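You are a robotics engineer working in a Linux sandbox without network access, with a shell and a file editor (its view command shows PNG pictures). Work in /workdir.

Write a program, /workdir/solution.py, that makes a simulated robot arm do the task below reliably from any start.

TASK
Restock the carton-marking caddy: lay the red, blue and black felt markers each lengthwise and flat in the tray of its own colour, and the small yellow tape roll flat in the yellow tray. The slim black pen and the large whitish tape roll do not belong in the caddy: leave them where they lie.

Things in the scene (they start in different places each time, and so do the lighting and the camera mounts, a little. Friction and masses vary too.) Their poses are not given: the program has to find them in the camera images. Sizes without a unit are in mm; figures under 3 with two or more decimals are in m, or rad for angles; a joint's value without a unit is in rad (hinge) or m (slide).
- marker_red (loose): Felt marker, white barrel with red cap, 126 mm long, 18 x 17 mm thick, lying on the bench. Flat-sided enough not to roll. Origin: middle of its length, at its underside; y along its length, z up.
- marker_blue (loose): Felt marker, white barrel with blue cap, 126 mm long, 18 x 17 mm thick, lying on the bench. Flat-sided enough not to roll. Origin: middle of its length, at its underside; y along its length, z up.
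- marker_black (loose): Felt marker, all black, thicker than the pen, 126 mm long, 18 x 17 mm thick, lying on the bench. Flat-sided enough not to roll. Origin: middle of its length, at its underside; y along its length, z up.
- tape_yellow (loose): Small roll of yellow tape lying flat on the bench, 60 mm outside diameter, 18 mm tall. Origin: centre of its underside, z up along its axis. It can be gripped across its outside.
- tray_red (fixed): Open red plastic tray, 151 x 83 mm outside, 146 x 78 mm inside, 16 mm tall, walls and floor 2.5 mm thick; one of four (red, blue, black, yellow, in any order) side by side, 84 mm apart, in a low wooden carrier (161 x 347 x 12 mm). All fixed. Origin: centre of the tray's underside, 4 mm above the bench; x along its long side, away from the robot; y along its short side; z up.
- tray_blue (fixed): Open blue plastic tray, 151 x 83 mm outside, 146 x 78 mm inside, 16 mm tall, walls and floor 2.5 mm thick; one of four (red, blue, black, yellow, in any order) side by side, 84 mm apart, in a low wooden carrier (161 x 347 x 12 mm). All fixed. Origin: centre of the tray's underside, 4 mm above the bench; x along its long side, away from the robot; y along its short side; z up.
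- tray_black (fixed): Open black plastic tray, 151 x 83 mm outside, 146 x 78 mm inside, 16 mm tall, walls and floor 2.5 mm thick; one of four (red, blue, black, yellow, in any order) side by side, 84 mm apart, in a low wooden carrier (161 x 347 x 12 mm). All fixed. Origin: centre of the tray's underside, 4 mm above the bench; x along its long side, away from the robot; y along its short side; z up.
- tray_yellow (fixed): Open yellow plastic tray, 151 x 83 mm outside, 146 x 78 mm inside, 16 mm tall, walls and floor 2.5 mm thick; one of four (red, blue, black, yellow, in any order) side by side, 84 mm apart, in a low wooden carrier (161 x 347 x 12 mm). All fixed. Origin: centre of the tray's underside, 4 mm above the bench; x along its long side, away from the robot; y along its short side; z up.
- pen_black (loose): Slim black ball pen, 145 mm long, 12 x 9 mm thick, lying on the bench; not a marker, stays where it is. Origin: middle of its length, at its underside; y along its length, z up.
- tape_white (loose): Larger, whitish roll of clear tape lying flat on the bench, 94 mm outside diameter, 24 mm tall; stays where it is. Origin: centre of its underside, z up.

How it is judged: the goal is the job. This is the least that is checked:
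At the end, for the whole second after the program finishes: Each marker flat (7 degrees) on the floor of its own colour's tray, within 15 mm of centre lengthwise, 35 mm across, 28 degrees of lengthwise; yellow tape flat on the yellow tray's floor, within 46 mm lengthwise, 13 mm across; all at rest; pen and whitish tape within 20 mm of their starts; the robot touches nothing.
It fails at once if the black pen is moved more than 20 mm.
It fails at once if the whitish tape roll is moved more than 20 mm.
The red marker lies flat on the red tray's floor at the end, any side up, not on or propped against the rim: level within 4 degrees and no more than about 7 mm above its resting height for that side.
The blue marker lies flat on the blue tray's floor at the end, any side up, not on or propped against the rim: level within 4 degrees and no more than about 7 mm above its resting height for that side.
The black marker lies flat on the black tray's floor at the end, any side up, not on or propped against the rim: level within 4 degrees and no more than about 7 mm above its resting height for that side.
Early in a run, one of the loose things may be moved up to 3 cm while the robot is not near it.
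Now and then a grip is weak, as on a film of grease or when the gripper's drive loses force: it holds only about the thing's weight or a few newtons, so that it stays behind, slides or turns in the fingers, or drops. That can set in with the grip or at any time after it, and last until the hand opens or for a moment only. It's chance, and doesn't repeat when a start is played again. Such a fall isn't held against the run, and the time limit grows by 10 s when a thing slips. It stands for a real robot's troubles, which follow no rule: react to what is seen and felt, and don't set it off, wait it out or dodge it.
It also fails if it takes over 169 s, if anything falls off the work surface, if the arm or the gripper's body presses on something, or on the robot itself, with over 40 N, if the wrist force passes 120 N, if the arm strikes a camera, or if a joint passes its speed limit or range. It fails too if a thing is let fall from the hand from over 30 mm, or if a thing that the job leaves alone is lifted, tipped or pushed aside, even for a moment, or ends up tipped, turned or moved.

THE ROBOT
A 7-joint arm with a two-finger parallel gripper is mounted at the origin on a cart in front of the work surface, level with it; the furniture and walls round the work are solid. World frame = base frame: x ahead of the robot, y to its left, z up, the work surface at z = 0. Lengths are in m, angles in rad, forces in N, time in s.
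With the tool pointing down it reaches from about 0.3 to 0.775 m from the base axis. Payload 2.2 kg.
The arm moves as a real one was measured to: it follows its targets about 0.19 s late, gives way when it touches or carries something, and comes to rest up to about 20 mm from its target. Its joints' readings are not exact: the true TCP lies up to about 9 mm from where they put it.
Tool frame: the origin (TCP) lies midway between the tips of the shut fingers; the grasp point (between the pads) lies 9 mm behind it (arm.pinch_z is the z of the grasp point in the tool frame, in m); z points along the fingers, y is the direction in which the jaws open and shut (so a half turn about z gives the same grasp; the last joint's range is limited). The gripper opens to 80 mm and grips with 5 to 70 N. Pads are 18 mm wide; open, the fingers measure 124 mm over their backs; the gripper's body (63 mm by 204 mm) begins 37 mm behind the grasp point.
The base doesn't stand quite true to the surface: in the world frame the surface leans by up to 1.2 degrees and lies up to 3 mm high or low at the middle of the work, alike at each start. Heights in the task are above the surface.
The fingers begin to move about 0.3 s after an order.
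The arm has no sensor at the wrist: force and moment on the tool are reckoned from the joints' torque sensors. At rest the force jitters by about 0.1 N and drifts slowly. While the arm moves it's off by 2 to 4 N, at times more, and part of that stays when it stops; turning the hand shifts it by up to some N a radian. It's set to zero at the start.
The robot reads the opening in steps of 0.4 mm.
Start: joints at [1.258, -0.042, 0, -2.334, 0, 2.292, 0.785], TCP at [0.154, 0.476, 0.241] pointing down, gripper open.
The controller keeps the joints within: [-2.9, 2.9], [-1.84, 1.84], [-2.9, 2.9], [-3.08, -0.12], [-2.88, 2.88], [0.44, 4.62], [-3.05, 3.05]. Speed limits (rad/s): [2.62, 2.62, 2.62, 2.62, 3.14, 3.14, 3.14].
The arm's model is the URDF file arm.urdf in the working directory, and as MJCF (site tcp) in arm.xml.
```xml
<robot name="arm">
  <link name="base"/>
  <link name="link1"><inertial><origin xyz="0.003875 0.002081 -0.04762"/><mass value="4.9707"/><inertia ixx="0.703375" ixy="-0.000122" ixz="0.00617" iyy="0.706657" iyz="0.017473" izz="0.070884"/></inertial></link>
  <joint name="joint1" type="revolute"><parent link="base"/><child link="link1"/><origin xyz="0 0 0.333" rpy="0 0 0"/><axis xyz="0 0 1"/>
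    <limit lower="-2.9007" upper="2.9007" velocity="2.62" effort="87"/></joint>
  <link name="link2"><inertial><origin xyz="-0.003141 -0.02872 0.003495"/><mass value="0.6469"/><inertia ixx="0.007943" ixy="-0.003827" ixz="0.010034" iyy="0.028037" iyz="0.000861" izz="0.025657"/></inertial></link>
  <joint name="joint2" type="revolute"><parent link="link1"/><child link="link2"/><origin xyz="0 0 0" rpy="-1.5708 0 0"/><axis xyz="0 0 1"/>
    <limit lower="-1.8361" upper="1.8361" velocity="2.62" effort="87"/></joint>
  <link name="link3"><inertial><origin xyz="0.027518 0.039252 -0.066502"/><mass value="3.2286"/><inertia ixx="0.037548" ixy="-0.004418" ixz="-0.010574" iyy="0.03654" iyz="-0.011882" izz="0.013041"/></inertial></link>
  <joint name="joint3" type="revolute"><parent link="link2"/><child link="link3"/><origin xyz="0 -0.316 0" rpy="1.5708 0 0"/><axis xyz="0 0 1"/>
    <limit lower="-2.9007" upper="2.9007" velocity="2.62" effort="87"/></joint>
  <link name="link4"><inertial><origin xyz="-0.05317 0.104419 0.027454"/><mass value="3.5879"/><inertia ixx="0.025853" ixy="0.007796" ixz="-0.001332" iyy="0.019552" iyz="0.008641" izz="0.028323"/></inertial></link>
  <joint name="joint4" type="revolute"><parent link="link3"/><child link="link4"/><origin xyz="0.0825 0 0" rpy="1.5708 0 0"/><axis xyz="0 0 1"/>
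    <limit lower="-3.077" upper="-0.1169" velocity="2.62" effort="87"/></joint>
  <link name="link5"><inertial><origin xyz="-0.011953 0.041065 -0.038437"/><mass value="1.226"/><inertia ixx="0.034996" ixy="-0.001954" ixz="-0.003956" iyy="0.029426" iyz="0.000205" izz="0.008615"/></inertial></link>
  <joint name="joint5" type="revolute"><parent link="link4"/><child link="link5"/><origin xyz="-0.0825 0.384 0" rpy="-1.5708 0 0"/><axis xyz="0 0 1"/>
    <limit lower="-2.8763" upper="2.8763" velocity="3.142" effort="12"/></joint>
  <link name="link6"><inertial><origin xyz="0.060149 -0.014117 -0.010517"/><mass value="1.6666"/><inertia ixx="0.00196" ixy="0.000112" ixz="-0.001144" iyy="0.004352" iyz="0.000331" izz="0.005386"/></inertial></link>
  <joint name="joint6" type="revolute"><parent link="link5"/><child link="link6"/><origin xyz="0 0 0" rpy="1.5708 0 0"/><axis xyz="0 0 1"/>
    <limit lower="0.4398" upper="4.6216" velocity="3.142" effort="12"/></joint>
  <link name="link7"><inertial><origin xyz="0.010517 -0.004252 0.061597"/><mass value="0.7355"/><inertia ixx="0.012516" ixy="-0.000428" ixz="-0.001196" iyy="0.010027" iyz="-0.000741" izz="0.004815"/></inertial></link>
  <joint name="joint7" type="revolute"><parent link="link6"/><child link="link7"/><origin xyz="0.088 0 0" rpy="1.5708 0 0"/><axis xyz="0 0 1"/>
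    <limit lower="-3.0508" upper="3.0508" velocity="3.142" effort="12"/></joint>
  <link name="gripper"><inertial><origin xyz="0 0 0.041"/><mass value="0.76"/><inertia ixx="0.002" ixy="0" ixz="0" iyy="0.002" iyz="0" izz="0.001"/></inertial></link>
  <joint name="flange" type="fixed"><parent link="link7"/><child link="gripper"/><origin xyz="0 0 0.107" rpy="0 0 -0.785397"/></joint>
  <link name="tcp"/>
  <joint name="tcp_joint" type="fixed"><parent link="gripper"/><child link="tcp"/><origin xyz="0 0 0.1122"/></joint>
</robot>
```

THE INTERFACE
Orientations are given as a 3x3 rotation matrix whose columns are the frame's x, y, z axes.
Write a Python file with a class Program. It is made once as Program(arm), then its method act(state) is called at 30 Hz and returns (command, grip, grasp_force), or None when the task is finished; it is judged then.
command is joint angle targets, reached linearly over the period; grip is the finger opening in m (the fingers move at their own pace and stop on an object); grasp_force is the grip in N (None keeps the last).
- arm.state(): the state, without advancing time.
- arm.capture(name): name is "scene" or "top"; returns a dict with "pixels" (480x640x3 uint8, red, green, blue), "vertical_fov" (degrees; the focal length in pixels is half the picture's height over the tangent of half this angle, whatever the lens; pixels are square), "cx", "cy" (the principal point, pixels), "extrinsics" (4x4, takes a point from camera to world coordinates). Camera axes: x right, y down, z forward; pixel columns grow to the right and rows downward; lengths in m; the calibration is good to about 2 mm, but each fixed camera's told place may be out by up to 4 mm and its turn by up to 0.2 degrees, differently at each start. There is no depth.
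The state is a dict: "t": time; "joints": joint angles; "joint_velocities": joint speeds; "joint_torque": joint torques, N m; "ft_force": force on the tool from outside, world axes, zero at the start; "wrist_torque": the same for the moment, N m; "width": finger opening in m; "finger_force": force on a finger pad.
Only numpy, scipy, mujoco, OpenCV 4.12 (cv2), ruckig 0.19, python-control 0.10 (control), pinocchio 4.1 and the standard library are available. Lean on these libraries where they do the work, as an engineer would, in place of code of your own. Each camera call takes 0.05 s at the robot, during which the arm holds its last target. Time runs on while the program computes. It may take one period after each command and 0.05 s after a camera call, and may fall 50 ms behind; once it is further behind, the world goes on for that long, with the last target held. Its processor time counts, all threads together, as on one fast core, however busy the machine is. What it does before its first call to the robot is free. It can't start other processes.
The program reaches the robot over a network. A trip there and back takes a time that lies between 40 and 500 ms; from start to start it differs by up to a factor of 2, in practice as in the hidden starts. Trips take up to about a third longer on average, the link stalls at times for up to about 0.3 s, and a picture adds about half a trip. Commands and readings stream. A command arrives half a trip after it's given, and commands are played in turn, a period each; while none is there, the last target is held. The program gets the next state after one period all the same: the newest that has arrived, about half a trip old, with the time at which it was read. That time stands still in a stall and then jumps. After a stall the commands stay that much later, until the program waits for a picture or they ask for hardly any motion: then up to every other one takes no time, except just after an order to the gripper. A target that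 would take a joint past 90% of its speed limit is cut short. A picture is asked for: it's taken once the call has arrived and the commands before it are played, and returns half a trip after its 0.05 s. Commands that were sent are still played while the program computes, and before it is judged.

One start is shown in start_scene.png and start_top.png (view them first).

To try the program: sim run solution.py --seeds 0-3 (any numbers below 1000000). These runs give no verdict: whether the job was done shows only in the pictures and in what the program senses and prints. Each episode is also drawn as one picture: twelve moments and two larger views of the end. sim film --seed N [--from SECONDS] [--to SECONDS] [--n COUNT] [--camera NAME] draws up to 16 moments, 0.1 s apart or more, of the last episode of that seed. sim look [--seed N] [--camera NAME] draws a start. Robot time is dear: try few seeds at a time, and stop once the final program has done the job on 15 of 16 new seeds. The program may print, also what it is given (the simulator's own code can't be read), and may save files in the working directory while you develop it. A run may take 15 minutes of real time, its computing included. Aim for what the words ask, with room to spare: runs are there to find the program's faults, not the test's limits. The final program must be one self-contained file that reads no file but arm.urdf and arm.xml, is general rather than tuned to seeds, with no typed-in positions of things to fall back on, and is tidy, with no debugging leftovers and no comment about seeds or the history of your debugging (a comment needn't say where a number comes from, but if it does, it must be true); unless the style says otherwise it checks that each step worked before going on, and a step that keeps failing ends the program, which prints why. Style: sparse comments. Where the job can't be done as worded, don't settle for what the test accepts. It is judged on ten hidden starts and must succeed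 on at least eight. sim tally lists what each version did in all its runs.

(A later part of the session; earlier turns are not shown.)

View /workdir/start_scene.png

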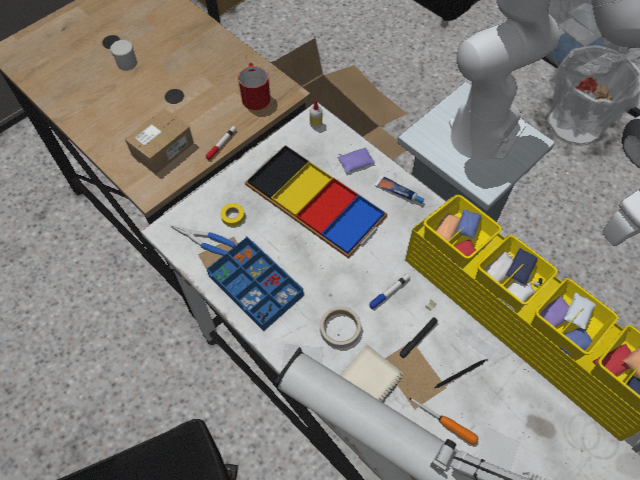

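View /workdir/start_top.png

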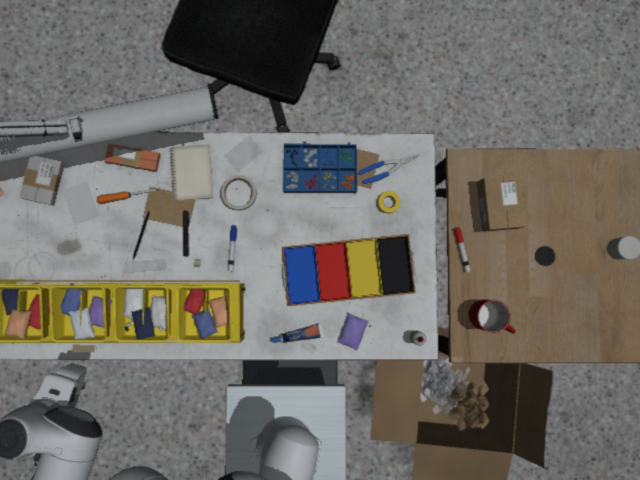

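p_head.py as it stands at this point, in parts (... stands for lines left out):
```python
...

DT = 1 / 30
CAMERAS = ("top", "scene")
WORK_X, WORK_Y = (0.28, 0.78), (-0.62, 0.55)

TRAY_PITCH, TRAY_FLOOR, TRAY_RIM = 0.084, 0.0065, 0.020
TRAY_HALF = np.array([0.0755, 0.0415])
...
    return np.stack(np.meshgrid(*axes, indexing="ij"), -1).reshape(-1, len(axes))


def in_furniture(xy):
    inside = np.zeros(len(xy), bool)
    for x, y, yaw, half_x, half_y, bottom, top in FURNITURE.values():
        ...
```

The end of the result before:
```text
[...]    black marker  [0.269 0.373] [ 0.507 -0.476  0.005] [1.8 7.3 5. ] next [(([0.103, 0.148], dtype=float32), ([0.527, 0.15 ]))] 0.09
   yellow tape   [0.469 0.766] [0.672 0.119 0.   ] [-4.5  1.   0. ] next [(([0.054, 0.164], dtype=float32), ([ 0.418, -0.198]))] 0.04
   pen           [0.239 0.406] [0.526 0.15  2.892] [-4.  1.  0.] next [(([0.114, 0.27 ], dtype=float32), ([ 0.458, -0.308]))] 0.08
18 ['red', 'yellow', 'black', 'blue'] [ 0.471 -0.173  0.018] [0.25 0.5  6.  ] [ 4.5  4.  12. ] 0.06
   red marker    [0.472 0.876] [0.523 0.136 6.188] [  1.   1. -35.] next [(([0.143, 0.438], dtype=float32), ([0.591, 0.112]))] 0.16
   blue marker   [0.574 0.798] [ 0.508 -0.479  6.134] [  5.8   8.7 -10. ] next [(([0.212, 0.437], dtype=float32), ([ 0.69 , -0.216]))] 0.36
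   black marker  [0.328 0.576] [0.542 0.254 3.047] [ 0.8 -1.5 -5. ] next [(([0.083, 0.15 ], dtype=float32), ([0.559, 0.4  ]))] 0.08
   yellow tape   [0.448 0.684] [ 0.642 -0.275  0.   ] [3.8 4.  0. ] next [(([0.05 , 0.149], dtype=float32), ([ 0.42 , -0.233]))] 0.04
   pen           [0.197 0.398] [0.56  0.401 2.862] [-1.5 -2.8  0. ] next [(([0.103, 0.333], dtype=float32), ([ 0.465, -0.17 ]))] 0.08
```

```bash
cd /workdir; python3 - <<'E'
s=open('p_vis.py').read()
a=s.index("        cap, barrel = on_top("); b=s.index("    def ring_score")
s=s[:a]+'''        cap, barrel = on_top(0.026, 0.035, 0.044, 0.053), on_top(-0.028, -0.016, -0.004, 0.006, 0.014, -0.054)
        band, beside = on_top(-0.042, -0.037), on_top(-0.048, -0.031)
        look = likeness(cap, thing.colour).mean(1) * likeness(barrel, "white").mean(1) ** 2
        banded = np.clip(1 - band.max(-1).mean(1) / (beside.max(-1).min(1) + 0.02), 0, 1)
        joint = np.tanh(contrast(on_top(0.016), on_top(0.022)))[:, 0]
        cap_outline = both(contrast(*sides(0.009, 0.027, 0.036, 0.045, 0.054)))
        band_outline = both(contrast(*sides(0.0075, -0.042, -0.037)))
        barrel_outline = both(contrast(*sides(0.0075, -0.054, -0.028, -0.014, 0.0, 0.012)))
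        ends = np.tanh(contrast(*tips(-end, end))).mean(1)
        return look * (0.05 + banded) * (cap_outline + barrel_outline + 0.5 * (band_outline + ends + joint)) * 0.6

'''+s[b:]
s=s.replace("hole = radius - (0.013 if thing is TAPE else 0.008)","hole = radius - 0.013")
s=s.replace('''    def tray_blobs(self, colour):
        """Centres of the tray-sized patches of a colour."""
        xs, ys = np.arange(*WORK_X, 0.003), np.arange(*WORK_Y, 0.003)
        xy = grid(xs, ys)
        mask = (likeness(self.read(xy[:, None], TRAY_RIM)[:, 0], colour) > 0.5) & ~in_furniture(xy)
        mask = cv2.morphologyEx(mask.reshape(len(xs), -1).astype(np.uint8), cv2.MORPH_CLOSE, np.ones((3, 3)))
''','''    def find_big_tape(self):
        """Centre of the whitish roll, found by its cardboard core, or None."""
        plan = self.read(PLAN, BIG_TAPE.height / 2)
        warmth = np.log((plan[..., 0] + 0.04) / (plan[..., 2] + 0.04)).astype(np.float32)
        ridge = np.clip(cv2.morphologyEx(warmth, cv2.MORPH_TOPHAT, np.ones((5, 5))), 0, 0.08) / 0.08
        core = cv2.circle(np.zeros((31, 31), np.float32), (15, 15), round(0.039 / CELL), 1)
        inside = cv2.circle(np.zeros((31, 31), np.float32), (15, 15), round(0.027 / CELL), 1, -1)
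        votes = cv2.filter2D(ridge, -1, core / core.sum() - inside / inside.sum()) * OPEN_BENCH
        return PLAN.reshape(-1, 2)[votes.argmax()] if votes.max() > 0.4 else None

    def tray_blobs(self, colour):
        """Centres of the tray-sized patches of a colour."""
        mask = (likeness(self.read(PLAN, TRAY_RIM), colour) > 0.5) & OPEN_BENCH
        mask = cv2.morphologyEx(mask.astype(np.uint8), cv2.MORPH_CLOSE, np.ones((3, 3)))
''').replace('''np.sort(size)[::-1] * 0.003''','np.sort(size)[::-1] * CELL').replace("np.array([xs[0] + row * 0.003, ys[0] + column * 0.003])","PLAN[0, 0] + CELL * np.array([row, column])")
s=s.replace("self.read(xy[:, None], top)[:, 0]","self.read(xy, top)").replace("np.arange(-0.4, 0.4, 0.01))[None], 0)[0]","np.arange(-0.4, 0.4, 0.01)), 0)")
open('p_vis.py','w').write(s)
s=open('p_head.py').read()
s=s.replace('WORK_X, WORK_Y = (0.28, 0.78), (-0.62, 0.55)\n','')
s=s[:s.index('def in_furniture')]+'''def open_bench(xy):
    free = np.ones(xy.shape[:-1], bool)
    for x, y, yaw, half_x, half_y, bottom, top in FURNITURE.values():
        if bottom <= 0 and top >= 0.03:
            free &= (np.abs((xy - (x, y)) @ turn(yaw)) > (half_x, half_y)).any(-1)
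    return free


CELL = 0.003
PLAN = np.stack(np.meshgrid(np.arange(0.28, 0.78, CELL), np.arange(-0.62, 0.55, CELL), indexing="ij"), -1)
OPEN_BENCH = open_bench(PLAN)


'''
open('p_head.py','w').write(s)
E
cat > p_arm.py <<'E'
# ---------------------------------------------------------------- arm model

def orientation(pose):
    """A hand pose is x, y, z, yaw, pitch, roll; with all angles zero the tool points down, jaws along y."""
    return Rotation.from_euler("ZYX", pose[3:]).as_matrix() * (1, -1, -1)


class Model:
    """Kinematics, and clearance between simple hulls of the arm and of its surroundings."""

    FREE_JOINTS = [0, 1, 3, 4, 5, 6]
    LOOSE = [thing.name for thing in (*MARKERS, TAPE, PEN, BIG_TAPE)]
    WALLS = [f"wall {i}" for i in range(7)]

    def __init__(self):
        spec = mujoco.MjSpec.from_file("arm.xml")
        box, cylinder = mujoco.mjtGeom.mjGEOM_BOX, mujoco.mjtGeom.mjGEOM_CYLINDER

        def hull(body, name, kind, **shape):
            spec.body(body).add_geom(name=name, type=kind, mass=0, **shape)

        hull("link5", "forearm", box, pos=(0, 0.085, -0.11), size=(0.04, 0.045, 0.11))
        hull("link5", "wrist", cylinder, fromto=(0, -0.055, 0, 0, 0.13, 0), size=(0.047, 0, 0))
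        hull("gripper", "flange", cylinder, fromto=(0, 0, -0.19, 0, 0, 0), size=(0.05, 0, 0))
        hull("gripper", "hand", box, pos=(0, 0, 0.033), size=(0.0315, 0.102, 0.033))
        for side in "ab":
            hull("gripper", f"finger {side}", box, pos=(0, 0.05, 0.08), size=(0.0105, 0.011, 0.014))
            hull("gripper", f"tip {side}", box, pos=(0, 0.05, 0.103), size=(0.009, 0.006, 0.009))
        for name in (*FURNITURE, *self.LOOSE, *self.WALLS):
            spec.worldbody.add_geom(name=name, type=cylinder if "tape" in name else box, size=(0.01,) * 3, pos=(0, 0, -1))
        self.model = spec.compile()
        self.data = mujoco.MjData(self.model)
        self.model.geom_sameframe[:] = 0
        self.hulls = np.flatnonzero(self.model.geom_bodyid > 0)
        self.obstacles = np.flatnonzero(self.model.geom_bodyid == 0)
        for name, (x, y, yaw, half_x, half_y, bottom, top) in FURNITURE.items():
            self.put(name, (x, y, yaw), (half_x, half_y), bottom, top)

    def put(self, name, pose, half, bottom, top):
        geom, half_z = self.model.geom(name), (top - bottom) / 2
        geom.pos[:] = (*pose[:2], bottom + half_z)
        geom.quat[:] = (np.cos(pose[2] / 2), 0, 0, np.sin(pose[2] / 2))
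        geom.size[:] = (half[0], half_z, 0) if geom.type[0] == mujoco.mjtGeom.mjGEOM_CYLINDER else (*half, half_z)
        geom.rbound[:] = np.linalg.norm((*half, half_z))

    def remove(self, name):
        self.model.geom(name).pos[2] = -1

    def forward(self, q):
        self.data.qpos[:] = q
        mujoco.mj_kinematics(self.model, self.data)
        return self.data.site_xpos[0].copy(), self.data.site_xmat[0].reshape(3, 3).copy()

    def inverse(self, pose, seed=None):
        """Joint angles for a hand pose with joint 3 at zero, or None if it is out of reach."""
        heading = np.arctan2(pose[1], pose[0])
        q = np.array([heading, 0.4, 0, -2.0, 0, 2.4, np.pi / 4 + heading - pose[3]]) if seed is None else seed.copy()
        wanted, jacobian = orientation(pose), np.zeros((6, 7))
        for _ in range(30):
            position, rotation = self.forward(q)
            error = np.concatenate([pose[:3] - position, cv2.Rodrigues(wanted @ rotation.T)[0].ravel()])
            if np.abs(error).max() < 5e-5:
                low, high = self.model.jnt_range.T
                return q if (q > low + 0.05).all() and (q < high - 0.05).all() else None
            mujoco.mj_comPos(self.model, self.data)
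            mujoco.mj_jacSite(self.model, self.data, jacobian[:3], jacobian[3:], 0)
            free = jacobian[:, self.FREE_JOINTS]
            step = np.linalg.solve(free.T @ free + 1e-5 * np.eye(6), free.T @ error)
            q[self.FREE_JOINTS] += step * min(1, 0.4 / np.abs(step).max())
        return None

    def clearance(self, q, opening, limit=0.03):
        for side, sign in zip("ab", (1, -1)):
            for part in ("finger", "tip"):
                geom = self.model.geom(f"{part} {side}")
                geom.pos[1] = sign * (opening / 2 + geom.size[1])
        self.forward(q)
        centres, reach = self.data.geom_xpos, self.model.geom_rbound
        gaps = (np.linalg.norm(centres[self.hulls, None] - centres[self.obstacles], axis=-1)
                - reach[self.hulls, None] - reach[self.obstacles])
        return min([mujoco.mj_geomDistance(self.model, self.data, self.hulls[i], self.obstacles[j], limit, None)
                    for i, j in np.argwhere(gaps < limit)], default=limit)

    def wrist_cap(self, q):
        """Outline in the world of the dark cap on top of the wrist."""
        angles = np.linspace(0.5, 2 * np.pi - 0.5, 32)
        radius, height = 0.0325 + 0 * angles, 0.071 - 0.003 * np.cos(angles)
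        self.forward(q)
        link = self.data.body("link6")
        local = np.stack([0.088 + radius * np.cos(angles), height, radius * np.sin(angles)], -1)
        return link.xpos + local @ link.xmat.reshape(3, 3).T


class Calibration:
    """Joint offsets, camera errors and the surface's plane, fitted to all that was seen and touched."""

    PRIOR = np.concatenate([[0.004] * 7, *[[0.0025] * 3 + [0.002] * 3] * 2, [0.005, 0.015, 0.015]])

    def __init__(self, model, cameras, surface):
        self.model, self.cameras, self.surface = model, cameras, surface
        self.scaled = np.zeros(len(self.PRIOR))
        self.joint_offsets = np.zeros(7)
        self.caps, self.landmarks, self.touches = [], [], []

    def apply(self, scaled):
        values = scaled * self.PRIOR
        self.scaled, self.joint_offsets, self.surface.plane = scaled, values[:7], values[19:]
        for name, error in zip(CAMERAS, values[7:19].reshape(2, 6)):
            self.cameras[name].correct(error)

    def residuals(self, scaled):
        self.apply(scaled)
        parts = []
        for name, q, pixel in self.caps:
            parts.append((self.cameras[name].project(self.model.wrist_cap(q + self.joint_offsets)).mean(0) - pixel) / 0.5)
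        for pixels, height in self.landmarks:
            first, second = (self.surface.hit(self.cameras[name], pixels[name], height) for name in CAMERAS)
            parts.append((first - second) / 0.0015)
        for q, height in self.touches:
            tcp = self.model.forward(q + self.joint_offsets)[0]
            parts.append([(tcp[2] - self.surface.z(tcp[:2]) - height) / 0.001])
        errors = np.concatenate(parts)
        return np.concatenate([scaled, errors / (1 + (errors / 3) ** 2) ** 0.25])

    def solve(self):
        self.apply(least_squares(self.residuals, self.scaled, max_nfev=6, ftol=1e-3).x)


E
cat > p_task.py <<'E'
# ---------------------------------------------------------------- motion

LOOKOUT = np.array([0.30, -0.12, 0.22, 0, 0, 0])
AISLE_X = 0.55
CARRY_HEIGHT, SIGHT_HEIGHT = 0.075, 0.19
LAG = 0.6
GRIP_FORCE, LIGHT_GRIP = 35.0, 6.0
TOUCH_FORCE = 5.0


def trajectory(waypoints, pace=1.0):
    """Hand poses, a period apart, along minimum-jerk legs that overlap at the corners."""
    legs, start, previous = [], 0.0, 0.0
    for step in np.diff(waypoints, axis=0):
        distance, angle = np.linalg.norm(step[:3]), np.abs(step[3:]).max()
        if distance < 1e-4 and angle < 1e-3:
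            continue
        duration = max(0.3, 2.0 * np.sqrt(distance), distance / 0.3, angle / 0.9) / pace
        start -= 0.3 * min(duration, previous)
        legs.append((start, duration, step))
        start, previous = start + duration, duration
    times = np.arange(1, int(start / DT) + 2) * DT
    poses = np.tile(waypoints[0], (len(times), 1))
    for start, duration, step in legs:
        u = np.clip((times - start) / duration, 0, 1)[:, None]
        poses += u ** 3 * (10 - 15 * u + 6 * u ** 2) * step
    return poses


def at_z(pose, z):
    return np.array([*pose[:2], z, *pose[3:]])


class Motion:
    """Moves of the arm and the fingers, written as generators that yield once a period."""

    def __init__(self, model, calibration, state):
        self.model, self.calibration, self.surface, self.state = model, calibration, calibration.surface, state
        position, rotation = model.forward(state["joints"])
        self.pose = np.array([*position, np.arctan2(rotation[1, 0], rotation[0, 0]), 0, 0])
        self.q = model.inverse(self.pose)
        self.trim = np.zeros(3)
        self.opening, self.force = 0.08, GRIP_FORCE
        self.held = None

    def command(self):
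        return self.q - self.calibration.joint_offsets, self.opening, self.force

    def tcp(self):
        return self.model.forward(self.state["joints"] + self.calibration.joint_offsets)[0]

    def height(self):
        tcp = self.tcp()
        return tcp[2] - self.surface.z(tcp[:2])

    def above(self, pose, height):
        return at_z(pose, self.surface.z(pose[:2]) + height)

    def grips(self, thing):
        return abs(self.state["width"] - thing.width) < (0.008 if thing.round else 0.005)

    def tick(self, pose=None, trim_axes=()):
        """One period. The trim integrates away the error that joint friction leaves on the given axes."""
        self.pose = self.pose if pose is None else pose
        for axis in trim_axes:
            error = np.clip(self.pose[axis] - self.tcp()[axis], -0.008, 0.008)
            self.trim[axis] = np.clip(self.trim[axis] + 1.2 * DT * error, -0.02, 0.02)
        q = self.model.inverse(self.pose + (*self.trim, 0, 0, 0), self.q)
        if q is None:
            raise Failure("a pose is out of reach")
        self.q = q
        yield
        if self.held and self.state["width"] < 0.6 * self.held.width:
            thing, self.held = self.held, None
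            raise Failure(f"the {thing.name} slipped from the fingers")

    def wait(self, seconds, trim_axes=()):
        for _ in range(round(seconds / DT)):
            yield from self.tick(trim_axes=trim_axes)

    def rest(self):
        yield from self.wait(0.3)
        for _ in range(60):
            if np.abs(self.state["joint_velocities"]).max() < 0.015 and np.linalg.norm(self.tcp() - self.pose[:3]) < 0.03:
                break
            yield from self.tick()

    def settle(self, tolerance, timeout):
        for _ in range(round(timeout / DT)):
            if np.abs(self.tcp() - self.pose[:3])[:2].max() < tolerance:
                break
            yield from self.tick(trim_axes=(0, 1))

    def follow(self, *waypoints, pace=1.0, keep_trim=False):
        for pose in trajectory(np.array([self.pose, *waypoints]), pace):
            self.trim *= 1 if keep_trim else 0.95
            yield from self.tick(pose)

    def clearance(self, poses):
        q, least = None, np.inf
        for pose in poses:
            q = self.model.inverse(pose, q)
            if q is None:
                return -np.inf
            least = min(least, self.model.clearance(q, self.opening))
        return least

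    def travel(self, goal):
        """Rise, cross and come down to the goal by the first route that is clear."""
        start, routes = self.pose, []
        for height in (CARRY_HEIGHT, SIGHT_HEIGHT, 0.26):
            first, last = (at_z(end, max(end[2], self.surface.z(end[:2]) + height)) for end in (start, goal))
            if first[2] > 0.23:
                last[2] = max(last[2], first[2])
            wanted = min(0.025, self.clearance([first]), self.clearance([last])) - 0.003
            for via in ([], [(last[0], first[1])], [(first[0], last[1])], [(AISLE_X, first[1]), (AISLE_X, last[1])]):
                middle = [np.array([*xy, max(first[2], last[2]), *(first[3:] + last[3:]) / 2]) for xy in via]
                clearance = self.clearance(trajectory(np.array([first, *middle, last]))[::2])
                routes.append((clearance, [first, *middle, last, goal]))
                if clearance > max(wanted, 0.005):
                    yield from self.follow(*routes[-1][1])
                    return
        clearance, route = max(routes, key=lambda option: option[0])
        if clearance < 0:
            raise Failure("no route is clear")
        yield from self.follow(*route)

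    def touch_down(self, expected, limit=TOUCH_FORCE):
        """Lower the hand from rest until it meets something; returns the TCP's height there."""
        baseline, pressed = self.state["ft_force"][2], 0
        while pressed < 2:
            ahead = self.pose[2] + self.trim[2] - self.surface.z(self.pose[:2]) - expected
            if ahead < -0.045:
                raise Failure("nothing was felt where the surface should be")
            speed = np.clip(1.5 * ahead, 0.018, 0.04)
            yield from self.tick(self.pose - (0, 0, speed * DT, 0, 0, 0), (0, 1))
            force = self.state["ft_force"][2] - baseline
            pressed = pressed + 1 if force > limit else 0
        height = self.height()
        self.trim[2] = 0
        yield from self.follow(at_z(self.pose, self.tcp()[2] + 0.002), keep_trim=True)
        return height

    def fingers(self, opening):
        """Order an opening and wait until the fingers are there or have stopped on something."""
        closing, self.opening, widths = opening < self.state["width"], opening, []
        for _ in range(round(2.5 / DT)):
            yield from self.tick()
            widths.append(self.state["width"])
            blocked = closing and self.state["finger_force"] > 0.5 * self.force and np.ptp(widths[-5:]) < 0.0005
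            if abs(widths[-1] - opening) < 0.002 or (blocked and len(widths) > 10):
                break


# ---------------------------------------------------------------- the job

@dataclass
class Sighting:
    """Where the middle of a thing was seen in each camera; calibration turns that into a position."""
    pixels: dict
    yaw: float
    height: float
    base: float = 0.0


class Program:
    ATTEMPTS = 5

    def __init__(self, arm):
        self.arm, self.model, self.surface = arm, Model(), Surface()
        self.cameras = {}
        self.calibration = Calibration(self.model, self.cameras, self.surface)
        self.motion, self.job = None, self.run()
        self.caddy, self.trays, self.seen = None, [], {}

    def act(self, state):
        self.motion = self.motion or Motion(self.model, self.calibration, state)
        self.motion.state = state
        try:
            next(self.job)
        except StopIteration:
            return None
        except Failure as failure:
            print(f"Stopped: {failure}.")
            return None
        return self.motion.command()

    def run(self):
        yield from self.motion.tick()
        self.first_survey()
        attempts = dict.fromkeys((*MARKERS, TAPE), 0)
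        while todo := [thing for thing in attempts if not self.stowed(thing)]:
            ready = [thing for thing in todo if thing in self.seen and attempts[thing] < self.ATTEMPTS]
            if not ready:
                raise Failure("; ".join(f"the {thing.name} " + ("keeps failing" if thing in self.seen else "is not in sight")
                                        for thing in todo))
            thing = min(ready, key=self.turn_in_line)
            attempts[thing] += 1
            try:
                grasp = yield from self.pick(thing)
                yield from self.lay(thing, *grasp)
            except Failure as failure:
                print(f"Attempt {attempts[thing]} on the {thing.name}: {failure}.")
                yield from self.let_go()
            yield from self.motion.travel(LOOKOUT)
            yield from self.motion.rest()
            self.survey(self.look())
        print("The caddy is restocked.")

    def turn_in_line(self, thing):
        """Whatever lies nearest the caddy goes first, so that little is carried over other things."""
        pose = self.pose_of(self.seen[thing])
        distance = np.linalg.norm(pose[:2] - self.pose_of(self.caddy)[:2])
        return not self.in_caddy(pose[:2]), thing.round, pose[1] < 0, distance

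    # ------------------------------------------------------------ perception

    def look(self):
        """Take both pictures with the arm at rest, and calibrate on the wrist's cap where it shows."""
        pictures = {}
        for name in CAMERAS:
            shot = self.arm.capture(name)
            camera = self.cameras.setdefault(name, Camera(shot))
            pictures[name] = picture = Picture(camera, self.surface, shot["pixels"])
            q = self.arm.state()["joints"]
            outline = self.model.wrist_cap(q + self.calibration.joint_offsets)
            pixel = camera.project(outline).mean(0)
            if (pixel > 30).all() and (pixel < np.array(shot["pixels"].shape[1::-1]) - 30).all():
                shift, quality = picture.find_disc(outline)
                if quality > 0.55:
                    self.calibration.caps.append((name, q, pixel + shift))
        if self.caddy:
            self.calibration.solve()
        return pictures

    def sighting(self, poses, height, base=0.0):
        pixels = {name: self.cameras[name].project(self.surface.point(pose[:2], height + base)) for name, pose in poses.items()}
        yaws = np.array([pose[2] for pose in poses.values()])
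        return Sighting(pixels, yaws[0] + wrap(yaws - yaws[0], np.pi).mean(), height, base)

    def pose_of(self, sighting):
        points = [self.surface.hit(self.cameras[name], pixel, sighting.height + sighting.base)
                  for name, pixel in sighting.pixels.items()]
        return np.append(np.average(points, 0, [2 if name == "top" else 1 for name in sighting.pixels]), sighting.yaw)

    def tray(self, colour):
        caddy = self.pose_of(self.caddy)
        return np.append(caddy[:2] + turn(caddy[2]) @ (0, (self.trays.index(colour) - 1.5) * TRAY_PITCH), caddy[2])

    def in_caddy(self, xy, margin=0.0):
        caddy = self.pose_of(self.caddy)
        return (np.abs((xy - caddy[:2]) @ turn(caddy[2])) < TRAY_HALF + (0, 1.5 * TRAY_PITCH) + margin).all(-1)

    def inside_tray(self, thing, pose, colour):
        tray = self.tray(colour)
        angle = pose[2] - tray[2]
        spine = (thing.length - thing.width) / 2 * np.abs([np.cos(angle), np.sin(angle)])
        return (np.abs((pose[:2] - tray[:2]) @ turn(tray[2])) + spine + thing.width / 2 < TRAY_HALF - 0.003).all()

    def stowed(self, thing):
        if thing not in self.seen:
            return False
        pose = self.pose_of(self.seen[thing])
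        aligned = thing.round or abs(wrap(pose[2] - self.caddy.yaw, np.pi)) < 0.3
        return aligned and self.inside_tray(thing, pose, thing.colour)

    def first_survey(self):
        pictures = self.look()
        found = pictures["top"].find_caddy()
        if found is None:
            raise Failure("the caddy is not in sight")
        rough, self.trays = found
        self.caddy = self.sighting({name: picture.fit_caddy(rough) for name, picture in pictures.items()}, TRAY_RIM)
        self.survey(pictures)
        for sighting in (self.caddy, *(self.seen[thing] for thing in (*MARKERS, TAPE, PEN) if thing in self.seen)):
            self.calibration.landmarks.append((sighting.pixels, sighting.height))
        self.calibration.solve()

    def survey(self, pictures):
        self.seen = {}
        for thing in (*MARKERS, TAPE, PEN):
            if sighting := self.locate(thing, pictures):
                self.seen[thing] = sighting
        centre = pictures["top"].find_big_tape()
        if centre is not None:
            self.seen[BIG_TAPE] = self.sighting({"top": np.append(centre, 0)}, BIG_TAPE.height / 2)

    def locate(self, thing, pictures):
        top, scene = (pictures[name] for name in CAMERAS)
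        area = OPEN_BENCH & ~self.in_caddy(PLAN, 0.015) if thing is PEN else OPEN_BENCH
        best, best_score = None, MIN_SCORE[thing]
        for pose, score in top.candidates(thing, PLAN[area]):
            other, other_score = scene.search_near(thing, pose, 0.021)
            if thing.colour == "black":
                rival = MARKERS[2] if thing is PEN else PEN
                if top.refine(rival, pose)[1] + scene.refine(rival, other)[1] > score + other_score:
                    continue
            if (score + other_score) / 2 > best_score:
                best, best_score = {"top": pose, "scene": other}, (score + other_score) / 2
        if best is None:
            return None
        sighting = self.sighting(best, thing.height / 2)
        if self.in_caddy(best["top"][:2]):
            on_floor = any(self.inside_tray(thing, best["top"], colour) for colour in self.trays)
            sighting.base = TRAY_FLOOR if on_floor else (TRAY_FLOOR + TRAY_RIM) / 2
        return sighting

    def resight(self, picture):
        """Catch up with things that were moved since the survey."""
        for thing, sighting in self.seen.items():
            pose = self.pose_of(sighting)
            if thing is BIG_TAPE or self.in_caddy(pose[:2], 0.02) or np.linalg.norm(pose[:2] - self.motion.pose[:2]) > 0.13:
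                continue
            found, score = picture.search_near(thing, pose, 0.036, swing=0.28)
            if score > MIN_SCORE[thing] and picture.refine(thing, pose)[1] < 0.7 * score:
                self.seen[thing] = self.sighting({"scene": found}, sighting.height)

    # ------------------------------------------------------------ planning

    def stage(self, target):
        """Put the caddy's walls and all loose things but the target into the clearance model."""
        for thing in (*MARKERS, TAPE, PEN, BIG_TAPE):
            if thing in self.seen and thing is not target:
                pose = self.pose_of(self.seen[thing])
                bottom = self.surface.z(pose[:2]) + self.seen[thing].base
                self.model.put(thing.name, pose, (thing.length / 2, thing.width / 2), bottom, bottom + thing.height)
            else:
                self.model.remove(thing.name)
        caddy = self.pose_of(self.caddy)
        walls = [((0, (i - 2) * TRAY_PITCH), (TRAY_HALF[0], 0.003)) for i in range(5)]
        walls += [((side * (TRAY_HALF[0] + 0.001), 0), (0.004, 2 * TRAY_PITCH)) for side in (-1, 1)]
        for name, (offset, half) in zip(Model.WALLS, walls):
            xy = caddy[:2] + turn(caddy[2]) @ offset
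            self.model.put(name, (*xy, caddy[2]), half, self.surface.z(xy), self.surface.z(xy) + TRAY_RIM)

    def choose(self, options, enough):
        """Of options (cost, hand pose, opening), the one with the best clearance for its cost."""
        best, best_value = None, -np.inf
        for cost, pose, opening in sorted(options, key=lambda option: option[0]):
            if enough - cost <= best_value:
                break
            q = self.model.inverse(pose)
            if q is not None:
                clearance = self.model.clearance(q, opening, enough)
                if clearance - cost > best_value:
                    best, best_value = (pose, opening, clearance), clearance - cost
        if best is None:
            raise Failure("it is out of reach")
        return best

    def plan_grasp(self, thing):
        sighting = self.seen[thing]
        pose = self.pose_of(sighting)
        z = self.surface.z(pose[:2]) + sighting.base + 0.001
        options = []
        if thing.round:
            for yaw, pitch in itertools.product(self.caddy.yaw + np.radians(np.arange(-90, 91, 15)), (0, 0.15)):
                cost = 0.002 * abs(np.cos(yaw - self.caddy.yaw)) + 0.01 * pitch
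                options.append((cost, np.array([*pose[:2], z, yaw, pitch, 0]), 0.08))
            return self.choose(options, 0.02)
        yaw = wrap(pose[2], np.pi)
        for along, across, twist, pitch, opening in itertools.product(
                (0, -0.008, 0.008, -0.016, 0.016), (0, -0.007, 0.007), (0, -0.12, 0.12, -0.24, 0.24),
                (0, 0.2, -0.12), (0.05, 0.04, 0.03)):
            room = opening / 2 - thing.width / 2 - abs(across) - 0.009 * abs(twist)
            if room > 0.004:
                cost = 0.35 * abs(along) + 0.016 * abs(twist) + 0.008 * abs(pitch) + 0.4 * (0.016 - room)
                xy = pose[:2] + turn(yaw) @ (along, across)
                options.append((cost, np.array([*xy, z, yaw + twist, pitch, 0]), opening))
        return self.choose(options, 0.02)

    def plan_lay(self, thing, grasp, overhang):
        tray = self.tray(thing.colour)
        z = self.surface.z(tray[:2]) + TRAY_FLOOR + 0.001
        yaw = tray[2] + (np.copysign(np.pi / 2, grasp[3] - tray[2]) if thing.round else 0)
        opening = 0.078 if thing.round else 0.030
        options = []
        for across, lean in itertools.product((0,) if thing.round else (0, -0.004, -0.008), (0, -0.06, 0.06, -0.12, 0.12)):
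            xy = tray[:2] + turn(tray[2]) @ (0, across) - turn(yaw) @ (overhang, 0)
            tilt = (grasp[4] + lean, 0) if thing.round else (grasp[4], lean)
            options.append((0.3 * abs(across) + 0.02 * abs(lean), np.array([*xy, z, yaw, *tilt]), opening))
        for name in (*Model.WALLS, *Model.LOOSE):
            self.model.remove(name)
        choice = self.choose(options, 0.025)
        self.stage(thing)
        return choice

    # ------------------------------------------------------------ handling

    def pick(self, thing):
        """Grasp the thing; returns the hand's pose and how far the thing's middle lies along the hand's x axis."""
        motion = self.motion
        self.stage(thing)
        grasp, motion.opening, _ = self.plan_grasp(thing)
        yield from motion.travel(motion.above(grasp, SIGHT_HEIGHT))
        yield from motion.rest()
        self.resight(self.look()["scene"])
        self.stage(thing)
        grasp, motion.opening, clearance = self.plan_grasp(thing)
        base = self.seen[thing].base
        if clearance < 0 and not base:
            raise Failure("there is no room for the hand")
        yield from motion.follow(at_z(grasp, motion.pose[2]), motion.above(grasp, base + 0.045), pace=0.8)
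        yield from motion.rest()
        yield from motion.settle(0.002 if thing.round else 0.003, 2.0)
        height = yield from motion.touch_down(base)
        if height > base + 0.010:
            raise Failure("the fingers came down on top of something")
        if not base:
            self.calibration.touches.append((motion.state["joints"], 0.009 * abs(np.sin(grasp[4]))))
        motion.force = GRIP_FORCE
        yield from motion.fingers(0)
        if not motion.grips(thing) or motion.state["finger_force"] < 0.5 * GRIP_FORCE:
            raise Failure("the grip is not sound")
        motion.held = thing
        overhang = (self.pose_of(self.seen[thing])[:2] - motion.tcp()[:2]) @ turn(grasp[3])[:, 0]
        return grasp, overhang

    def lay(self, thing, grasp, overhang):
        motion = self.motion
        goal, opening, _ = self.plan_lay(thing, grasp, overhang)
        yield from motion.travel(motion.above(goal, CARRY_HEIGHT))
        yield from motion.rest()
        self.look()
        goal, opening, _ = self.plan_lay(thing, grasp, overhang)
        yield from motion.follow(motion.above(goal, 0.045), pace=0.7)
        yield from motion.rest()
        yield from motion.settle(0.002, 2.5)
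        height = yield from motion.touch_down(TRAY_FLOOR)
        if height > TRAY_FLOOR + 0.007:
            motion.force = LIGHT_GRIP
            yield from motion.wait(LAG)
            yield from motion.touch_down(TRAY_FLOOR, 2 * TOUCH_FORCE)
        motion.held = None
        yield from motion.fingers(opening)
        yield from motion.follow(motion.above(motion.pose, 0.04), pace=0.6, keep_trim=True)

    def let_go(self):
        """After a failed step: set down what is still held, and free the fingers."""
        motion = self.motion
        if motion.held:
            motion.held = None
            yield from motion.rest()
            yield from motion.touch_down(0)
        motion.force = GRIP_FORCE
        yield from motion.fingers(max(motion.opening, min(motion.state["width"] + 0.016, 0.08)))
E
cat >> p_head.py <<'E'
MIN_SCORE = {MARKERS[0]: 0.3, MARKERS[1]: 0.3, MARKERS[2]: 0.18, TAPE: 0.25, PEN: 0.15}


E
cat > dbg.py <<'E'


import pickle as _pk, time as _tm
_P = Program
class _Arm:
    def __init__(s, arm, owner): s.a=arm; s.o=owner
    def state(s): return s.a.state()
    def capture(s, n):
        c=s.a.capture(n); s.o.shots.append((n,c,s.a.state(),s.o.calibration.scaled.copy(),s.o.phase)); return c
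def _say(m,*a): print('%6.1f'%m.state['t'],*a)
def _wrapg(cls,name,fmt):
    f=getattr(cls,name)
    def g(s,*a,**k):
        if cls is _P: s.phase=name
        r=yield from f(s,*a,**k); fmt(s,r,*a); return r
    setattr(cls,name,g)
np.set_printoptions(precision=3,suppress=True,linewidth=170)
_wrapg(Motion,'touch_down',lambda s,r,*a:_say(s,'  touch h=%.1f exp %.1f'%(r*1e3,a[0]*1e3),'xyerr',((s.tcp()-s.pose[:3])*1e3).round(1)))
_wrapg(_P,'pick',lambda s,r,t:_say(s.motion,'picked',t.name,r[0],'over %.1f w %.1f f %.1f'%(r[1]*1e3,s.motion.state['width']*1e3,s.motion.state['finger_force'])))
class Program(_P):
    def __init__(s, arm):
        s.shots=[]; s.log=[]; s.phase=''; super().__init__(_Arm(arm,s)); s.id='%d'%(_tm.time()*1000%1e9); print('id',s.id); s.n=0
    def dump(s):
        _pk.dump(dict(shots=s.shots,log=s.log,caps=s.calibration.caps,land=s.calibration.landmarks,touch=s.calibration.touches,scaled=s.calibration.scaled),open('/workdir/data/r_%s.pkl'%s.id,'wb'))
    def act(s,st):
        try: r=super().act(st)
        except Exception: s.dump(); raise
        if r is None or (st['t']>160 and not s.n):
            s.dump(); s.n=1; print('cal',(s.calibration.scaled).round(1))
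        if r is not None: s.log.append((st,r[0].copy(),r[1],r[2],s.motion.pose.copy(),s.motion.tcp()))
        return r
    def survey(s,p):
        s.phase='survey'; super().survey(p); o=[]
        for t,v in s.seen.items():
            q=s.pose_of(v)
            if t.colour in s.trays and t is not PEN and s.in_caddy(q[:2]):
                tr=s.tray(t.colour); o.append('%s IN %s %.0fdeg'%(t.name[:5],((q[:2]-tr[:2])@turn(tr[2])*1e3).round(1),np.degrees(wrap(q[2]-tr[2],np.pi))))
            else: o.append('%s %s'%(t.name[:5],q))
        _say(s.motion,'; '.join(o))
    def resight(s,p):
        old=dict(s.seen); super().resight(p)
        for t in old:
            if old[t] is not s.seen[t]: _say(s.motion,'MOVED',t.name,s.pose_of(s.seen[t])-s.pose_of(old[t]))
    def plan_grasp(s,t):
        r=super().plan_grasp(t)
        if r[2]<.015: _say(s.motion,'  tight grasp',r)
        return r
    def plan_lay(s,*a):
        r=super().plan_lay(*a)
        if r[2]<.02: _say(s.motion,'  tight lay',r)
        return r
E
cat > mk.sh <<'E'
cat p_head.py p_vis.py p_arm.py p_task.py > solution.py; cat solution.py dbg.py > dev.py
E
sh mk.sh; cat > t.py <<'E'
from solution import *
from u import load
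import time,sys
np.set_printoptions(precision=3,suppress=True,linewidth=170)
class A:
    def __init__(s,d): s.d=d
    def capture(s,n): return s.d[n]
    def state(s): return s.d['st']
for i in range(19):
    d=load(i);p=Program(A(d));p.motion=Motion(p.model,p.calibration,d['st']);t=time.time();p.first_survey()
    print(i,round(time.time()-t,2),p.surface.plane,len(p.calibration.caps),[t.name for t in (*MARKERS,TAPE,PEN,BIG_TAPE) if t not in p.seen],p.pose_of(p.seen[PEN]),BIG_TAPE in p.seen and p.pose_of(p.seen[BIG_TAPE]))
    for th in (*MARKERS,TAPE):
        t=time.time();p.stage(th);g=p.plan_grasp(th);o=p.pose_of(p.seen[th]);l=p.plan_lay(th,g[0],0);print('   ',th.name[:4],o,g[0][:2]-o[:2],g[0][3:],g[1],round(g[2],3),'|',l[0],round(l[2],3),round(time.time()-t,2))
E
python3 t.py
```

```text
0 0.66 [-0.002 -0.001  0.015] 0 [] [0.552 0.237 0.137] [0.678 0.113 0.   ]
    red  [ 0.534  0.402 -0.022] [0. 0.] [-0.022  0.2    0.   ] 0.05 0.02 | [ 0.448 -0.188  0.003 -0.095  0.2    0.   ] 0.025 0.01
    blue [ 0.521 -0.487  6.196] [0. 0.] [-0.087 -0.12   0.   ] 0.05 0.02 | [ 0.44  -0.272  0.002 -0.095 -0.12   0.   ] 0.025 0.0
    blac [0.513 0.147 2.957] [0. 0.] [-0.184  0.2    0.   ] 0.05 0.02 | [ 0.464 -0.021  0.006 -0.095  0.2    0.06 ] 0.025 0.01
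    yell [ 0.643 -0.27   0.   ] [0. 0.] [0.952 0.    0.   ] 0.08 0.02 | [ 0.456 -0.105  0.004  1.475  0.     0.   ] 0.025 0.0
1 0.64 [-0.002 -0.     0.022] 0 [] [ 0.527 -0.483 -0.028] [0.676 0.117 0.   ]
    red  [0.514 0.153 0.013] [0. 0.] [0.012 0.2   0.   ] 0.05 0.02 | [ 0.478 -0.229  0.001 -0.04   0.2    0.   ] 0.025 0.01
    blue [0.56  0.41  0.015] [0. 0.] [0.015 0.2   0.   ] 0.05 0.02 | [ 0.484 -0.061  0.004 -0.04   0.2    0.   ] 0.025 0.01
    blac [0.533 0.25  0.057] [0. 0.] [0.057 0.2   0.   ] 0.05 0.02 | [ 0.474 -0.312 -0.001 -0.04   0.2    0.   ] 0.025 0.01
    yell [ 0.643 -0.27   0.   ] [0. 0.] [1.007 0.    0.   ] 0.08 0.02 | [ 0.481 -0.145  0.002  1.53   0.     0.   ] 0.025 0.0
2 0.65 [-0.001  0.006  0.029] 0 [] [ 0.518 -0.48   0.202] [ 0.649 -0.277  0.   ]
    red  [ 0.554  0.378 -0.002] [0. 0.] [-0.002  0.2    0.   ] 0.05 0.02 | [ 0.451 -0.014  0.005  0.02   0.2    0.12 ] 0.025 0.01
    blue [0.53  0.153 6.104] [0. 0.] [-0.179  0.2    0.   ] 0.05 0.02 | [ 0.453 -0.098  0.003  0.02   0.2    0.   ] 0.025 0.01
    blac [0.55  0.248 0.077] [0. 0.] [0.077 0.2   0.   ] 0.05 0.02 | [ 0.456 -0.266 -0.002  0.02   0.2    0.   ] 0.025 0.01
    yell [0.68  0.117 0.   ] [0. 0.] [-1.551  0.     0.   ] 0.08 0.02 | [ 0.454 -0.182  0.001 -1.551  0.     0.   ] 0.025 0.0
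3 0.6 [0.001 0.003 0.018] 0 [] [0.559 0.268 0.264] [ 0.639 -0.261  0.   ]
    red  [ 0.509 -0.478  0.282] [0. 0.] [0.042 0.    0.   ] 0.05 0.02 | [ 0.446 -0.153  0.006  0.082  0.     0.   ] 0.025 0.01
    blue [0.517 0.136 0.105] [0. 0.] [0.105 0.2   0.   ] 0.05 0.02 | [ 0.453 -0.236  0.004  0.082  0.2    0.   ] 0.025 0.01
    blac [0.545 0.393 0.013] [0. 0.] [0.012 0.2   0.   ] 0.05 0.02 | [ 0.46  -0.32   0.003  0.082  0.2    0.   ] 0.025 0.01
    yell [0.67  0.104 0.   ] [0. 0.] [-1.489  0.     0.   ] 0.08 0.02 | [ 0.439 -0.069  0.007 -1.489  0.     0.   ] 0.025 0.0
4 0.57 [ 0.    -0.001  0.019] 0 [] [ 0.525  0.383 -0.008] [0.672 0.12  0.   ]
    red  [ 0.522 -0.481 -0.015] [0. 0.] [-0.015 -0.12   0.   ] 0.05 0.02 | [ 0.456 -0.09   0.006  0.034 -0.12   0.   ] 0.025 0.01
    blue [0.521 0.158 0.005] [0. 0.] [0.005 0.2   0.   ] 0.05 0.02 | [ 0.459 -0.174  0.004  0.034  0.2    0.   ] 0.025 0.01
    blac [0.555 0.254 2.992] [0. 0.] [-0.15  0.2   0.  ] 0.05 0.02 | [ 0.462 -0.258  0.003  0.034  0.2    0.   ] 0.025 0.01
    yell [ 0.637 -0.284  0.   ] [0. 0.] [1.081 0.    0.   ] 0.08 0.02 | [ 0.454 -0.006  0.008  1.604 -0.12   0.   ] 0.02 0.0
5 0.62 [-0.001 -0.003  0.019] 0 [] [0.553 0.401 0.122] [ 0.644 -0.276  0.   ]
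    red  [0.522 0.143 0.224] [0. 0.] [0.224 0.2   0.   ] 0.05 0.02 | [ 0.461 -0.289  0.002 -0.107  0.2    0.   ] 0.025 0.01
    blue [0.557 0.24  5.962] [0. 0.] [-0.322  0.2    0.   ] 0.05 0.02 | [ 0.47  -0.205  0.003 -0.107  0.2    0.   ] 0.025 0.01
    blac [ 0.522 -0.483  3.022] [0. 0.] [-0.12 -0.12  0.  ] 0.05 0.02 | [ 0.479 -0.122  0.005 -0.107 -0.12   0.   ] 0.025 0.01
    yell [0.677 0.098 0.   ] [0. 0.] [-1.678  0.     0.   ] 0.08 0.02 | [ 0.488 -0.038  0.006 -1.678 -0.06   0.   ] 0.025 0.0
6 0.6 [-0.001  0.003  0.017] 0 [] [0.523 0.153 3.062] [0.665 0.124 0.   ]
    red  [0.527 0.256 0.222] [0. 0.] [0.222 0.2   0.   ] 0.05 0.02 | [ 0.441 -0.051  0.005  0.121  0.2    0.   ] 0.025 0.01
    blue [ 0.528 -0.486  6.163] [-0.008  0.001] [-0.12  0.    0.  ] 0.05 0.02 | [ 0.451 -0.134  0.004  0.121  0.     0.   ] 0.025 0.01
    blac [0.551 0.386 0.015] [0. 0.] [0.015 0.2   0.   ] 0.05 0.02 | [ 0.471 -0.301  0.001  0.121  0.2    0.   ] 0.025 0.01
    yell [ 0.638 -0.284  0.   ] [0. 0.] [1.168 0.    0.   ] 0.08 0.02 | [ 0.461 -0.218  0.002  1.692  0.     0.   ] 0.025 0.0
7 0.71 [0.    0.003 0.02 ] 0 [] [ 0.512 -0.481  0.199] [0.664 0.128 0.   ]
    red  [ 0.522  0.363 -0.03 ] [0. 0.] [-0.03  0.2   0.  ] 0.05 0.02 | [ 0.481 -0.018  0.007 -0.038  0.2    0.06 ] 0.025 0.01
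    blue [ 0.516  0.132 -0.   ] [0. 0.] [0.  0.2 0. ] 0.05 0.02 | [ 0.475 -0.186  0.004 -0.038  0.2    0.   ] 0.025 0.01
    blac [0.556 0.266 0.107] [0. 0.] [0.107 0.2   0.   ] 0.05 0.02 | [ 0.472 -0.27   0.003 -0.038  0.2    0.   ] 0.025 0.01
    yell [ 0.645 -0.265  0.   ] [0. 0.] [0.747 0.    0.   ] 0.08 0.02 | [ 0.478 -0.102  0.006  1.532  0.     0.   ] 0.025 0.0
8 0.71 [0.    0.003 0.02 ] 0 [] [ 0.512 -0.481  0.199] [0.664 0.128 0.   ]
    red  [ 0.522  0.363 -0.03 ] [0. 0.] [-0.03  0.2   0.  ] 0.05 0.02 | [ 0.481 -0.018  0.007 -0.038  0.2    0.06 ] 0.025 0.01
    blue [ 0.516  0.132 -0.   ] [0. 0.] [0.  0.2 0. ] 0.05 0.02 | [ 0.475 -0.186  0.004 -0.038  0.2    0.   ] 0.025 0.01
    blac [0.556 0.266 0.107] [0. 0.] [0.107 0.2   0.   ] 0.05 0.02 | [ 0.472 -0.27   0.003 -0.038  0.2    0.   ] 0.025 0.01
    yell [ 0.645 -0.265  0.   ] [0. 0.] [0.747 0.    0.   ] 0.08 0.02 | [ 0.478 -0.102  0.006  1.532  0.     0.   ] 0.025 0.0
9 0.59 [-0.001  0.003  0.017] 0 [] [0.523 0.153 3.062] [0.665 0.124 0.   ]
    red  [0.527 0.256 0.222] [0. 0.] [0.222 0.2   0.   ] 0.05 0.02 | [ 0.441 -0.051  0.005  0.121  0.2    0.   ] 0.025 0.01
    blue [ 0.528 -0.486  6.163] [-0.008  0.001] [-0.12  0.    0.  ] 0.05 0.02 | [ 0.451 -0.134  0.004  0.121  0.     0.   ] 0.025 0.01
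    blac [0.551 0.386 0.015] [0. 0.] [0.015 0.2   0.   ] 0.05 0.02 | [ 0.471 -0.301  0.001  0.121  0.2    0.   ] 0.025 0.01
    yell [ 0.638 -0.284  0.   ] [0. 0.] [1.168 0.    0.   ] 0.08 0.02 | [ 0.461 -0.218  0.002  1.692  0.     0.   ] 0.025 0.0
10 0.62 [-0.001 -0.003  0.019] 0 [] [0.553 0.401 0.122] [ 0.644 -0.276  0.   ]
    red  [0.522 0.143 0.224] [0. 0.] [0.224 0.2   0.   ] 0.05 0.02 | [ 0.461 -0.289  0.002 -0.107  0.2    0.   ] 0.025 0.01
    blue [0.557 0.24  5.962] [0. 0.] [-0.322  0.2    0.   ] 0.05 0.02 | [ 0.47  -0.205  0.003 -0.107  0.2    0.   ] 0.025 0.01
    blac [ 0.522 -0.483  3.022] [0. 0.] [-0.12 -0.12  0.  ] 0.05 0.02 | [ 0.479 -0.122  0.005 -0.107 -0.12   0.   ] 0.025 0.01
    yell [0.677 0.098 0.   ] [0. 0.] [-1.678  0.     0.   ] 0.08 0.02 | [ 0.488 -0.038  0.006 -1.678 -0.06   0.   ] 0.025 0.0
11 0.58 [-0.003  0.004  0.016] 0 [] [0.518 0.132 0.227] [ 0.644 -0.276  0.   ]
    red  [0.538 0.264 6.201] [0. 0.] [-0.082  0.2    0.   ] 0.05 0.02 | [ 0.477 -0.137  0.003  0.086  0.2    0.   ] 0.025 0.01
    blue [ 0.515 -0.483  0.055] [0. 0.] [ 0.055 -0.12   0.   ] 0.05 0.02 | [ 0.469 -0.053  0.004  0.086 -0.12  -0.06 ] 0.025 0.01
    blac [0.533 0.361 2.892] [0. 0.] [-0.249  0.2    0.   ] 0.05 0.02 | [ 0.491 -0.304  0.     0.086  0.2    0.   ] 0.025 0.01
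    yell [0.681 0.118 0.   ] [0. 0.] [-1.485  0.     0.   ] 0.08 0.02 | [ 0.484 -0.221  0.001 -1.485  0.     0.   ] 0.025 0.0
12 0.72 [-0.001  0.002  0.015] 0 [] [0.519 0.159 3.074] [0.679 0.126 0.   ]
    red  [ 0.509 -0.48   6.156] [0. 0.] [-0.127  0.     0.   ] 0.05 0.02 | [ 0.449 -0.179  0.004  0.006  0.     0.   ] 0.025 0.01
    blue [0.56  0.391 6.051] [0. 0.] [-0.232  0.2    0.   ] 0.05 0.02 | [ 0.45  -0.263  0.003  0.006  0.2    0.   ] 0.025 0.01
    blac [0.545 0.258 2.984] [0. 0.] [-0.157  0.2    0.   ] 0.05 0.02 | [ 0.449 -0.095  0.005  0.006  0.2    0.   ] 0.025 0.01
    yell [ 0.642 -0.272  0.   ] [0. 0.] [1.053 0.    0.   ] 0.08 0.02 | [ 0.448 -0.011  0.007  1.577 -0.12   0.   ] 0.019 0.0
13 0.7 [0.001 0.002 0.022] 0 [] [0.526 0.146 2.922] [0.675 0.126 0.   ]
    red  [0.563 0.407 0.122] [0. 0.] [0.122 0.2   0.   ] 0.05 0.02 | [ 0.452 -0.112  0.006  0.057  0.2    0.   ] 0.025 0.01
    blue [ 0.509 -0.481  6.196] [0. 0.] [-0.087  0.     0.   ] 0.05 0.02 | [ 0.447 -0.028  0.007  0.057  0.    -0.06 ] 0.025 0.01
    blac [0.545 0.28  2.947] [0. 0.] [-0.194  0.2    0.   ] 0.05 0.02 | [ 0.462 -0.28   0.002  0.057  0.2    0.   ] 0.025 0.01
    yell [ 0.648 -0.276  0.   ] [0. 0.] [0.843 0.    0.   ] 0.08 0.02 | [ 0.457 -0.196  0.004  1.628  0.     0.   ] 0.025 0.0
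14 0.63 [-0.    -0.     0.018] 0 [] [ 0.506 -0.482  0.242] [ 0.642 -0.27   0.   ]
    red  [0.534 0.376 6.119] [0. 0.] [-0.164  0.2    0.   ] 0.05 0.02 | [ 0.457 -0.116  0.005 -0.075  0.2    0.   ] 0.025 0.01
    blue [ 0.511  0.131 -0.027] [0. 0.] [-0.027  0.2    0.   ] 0.05 0.02 | [ 0.451 -0.2    0.004 -0.075  0.2    0.   ] 0.025 0.01
    blac [ 0.546  0.274 -0.05 ] [0. 0.] [-0.05  0.2   0.  ] 0.05 0.02 | [ 0.464 -0.032  0.007 -0.075  0.2    0.   ] 0.025 0.01
    yell [0.655 0.096 0.   ] [0. 0.] [-1.646  0.     0.   ] 0.08 0.02 | [ 0.445 -0.284  0.002 -1.646  0.     0.   ] 0.025 0.0
15 0.73 [0.    0.002 0.02 ] 0 [] [0.526 0.153 2.93 ] [0.667 0.098 0.   ]
    red  [0.558 0.364 0.085] [0. 0.] [0.085 0.2   0.   ] 0.05 0.02 | [ 0.474 -0.31   0.002 -0.037  0.2    0.   ] 0.025 0.01
    blue [0.557 0.258 0.159] [0. 0.] [0.159 0.2   0.   ] 0.05 0.02 | [ 0.481 -0.142  0.005 -0.037  0.2    0.   ] 0.025 0.01
    blac [ 0.52  -0.483  2.912] [0. 0.] [-0.229  0.     0.   ] 0.05 0.02 | [ 0.484 -0.058  0.007 -0.037  0.     0.   ] 0.025 0.0
    yell [ 0.646 -0.27   0.   ] [0. 0.] [0.748 0.    0.   ] 0.08 0.02 | [ 0.477 -0.226  0.003  1.534  0.     0.   ] 0.025 0.0
16 0.69 [-0.001  0.006  0.019] 0 [] [0.529 0.162 0.194] [0.663 0.102 0.   ]
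    red  [ 0.514 -0.476  6.069] [0. 0.] [-0.214  0.     0.   ] 0.05 0.02 | [ 0.46  -0.273  0.001  0.038  0.     0.   ] 0.025 0.01
    blue [0.555 0.25  0.247] [0. 0.] [0.247 0.2   0.   ] 0.05 0.02 | [ 0.456 -0.189  0.002  0.038  0.2    0.   ] 0.025 0.01
    blac [0.536 0.397 0.249] [0. 0.] [0.249 0.2   0.   ] 0.05 0.02 | [ 0.453 -0.105  0.004  0.038  0.2    0.   ] 0.025 0.01
    yell [ 0.646 -0.278  0.   ] [0. 0.] [0.824 0.    0.   ] 0.08 0.02 | [ 0.45  -0.021  0.005  1.609  0.12   0.   ] 0.025 0.0
17 0.64 [0.001 0.003 0.019] 0 [] [0.524 0.151 2.892] [ 0.645 -0.265  0.   ]
    red  [0.543 0.397 6.004] [0. 0.] [-0.279  0.2    0.   ] 0.05 0.02 | [ 0.487 -0.017  0.008 -0.101  0.2    0.   ] 0.025 0.01
    blue [0.546 0.279 6.109] [0. 0.] [-0.174  0.2    0.   ] 0.05 0.02 | [ 0.479 -0.1    0.006 -0.101  0.2    0.   ] 0.025 0.01
    blac [ 0.506 -0.477  0.007] [0. 0.] [0.007 0.    0.   ] 0.05 0.02 | [ 0.462 -0.267  0.003 -0.101  0.     0.   ] 0.025 0.01
    yell [0.67 0.12 0.  ] [0. 0.] [-1.148  0.     0.   ] 0.08 0.02 | [ 0.471 -0.184  0.004 -1.672  0.     0.   ] 0.025 0.0
18 0.62 [-0.001  0.005  0.02 ] 0 [] [0.559 0.398 2.862] [0.67  0.111 0.   ]
    red  [0.523 0.135 6.178] [0. 0.] [-0.105  0.2    0.   ] 0.05 0.02 | [ 0.474 -0.299  0.     0.024  0.2    0.   ] 0.025 0.01
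    blue [ 0.508 -0.481  6.129] [0. 0.] [-0.154  0.     0.   ] 0.05 0.02 | [ 0.468 -0.047  0.005  0.024  0.     0.   ] 0.025 0.0
    blac [0.542 0.252 3.044] [0. 0.] [-0.097  0.2    0.   ] 0.05 0.02 | [ 0.47  -0.131  0.004  0.024  0.2    0.   ] 0.025 0.01
    yell [ 0.642 -0.276  0.   ] [0. 0.] [1.071 0.    0.   ] 0.08 0.02 | [ 0.472 -0.215  0.002  1.595  0.     0.   ] 0.025 0.0
```

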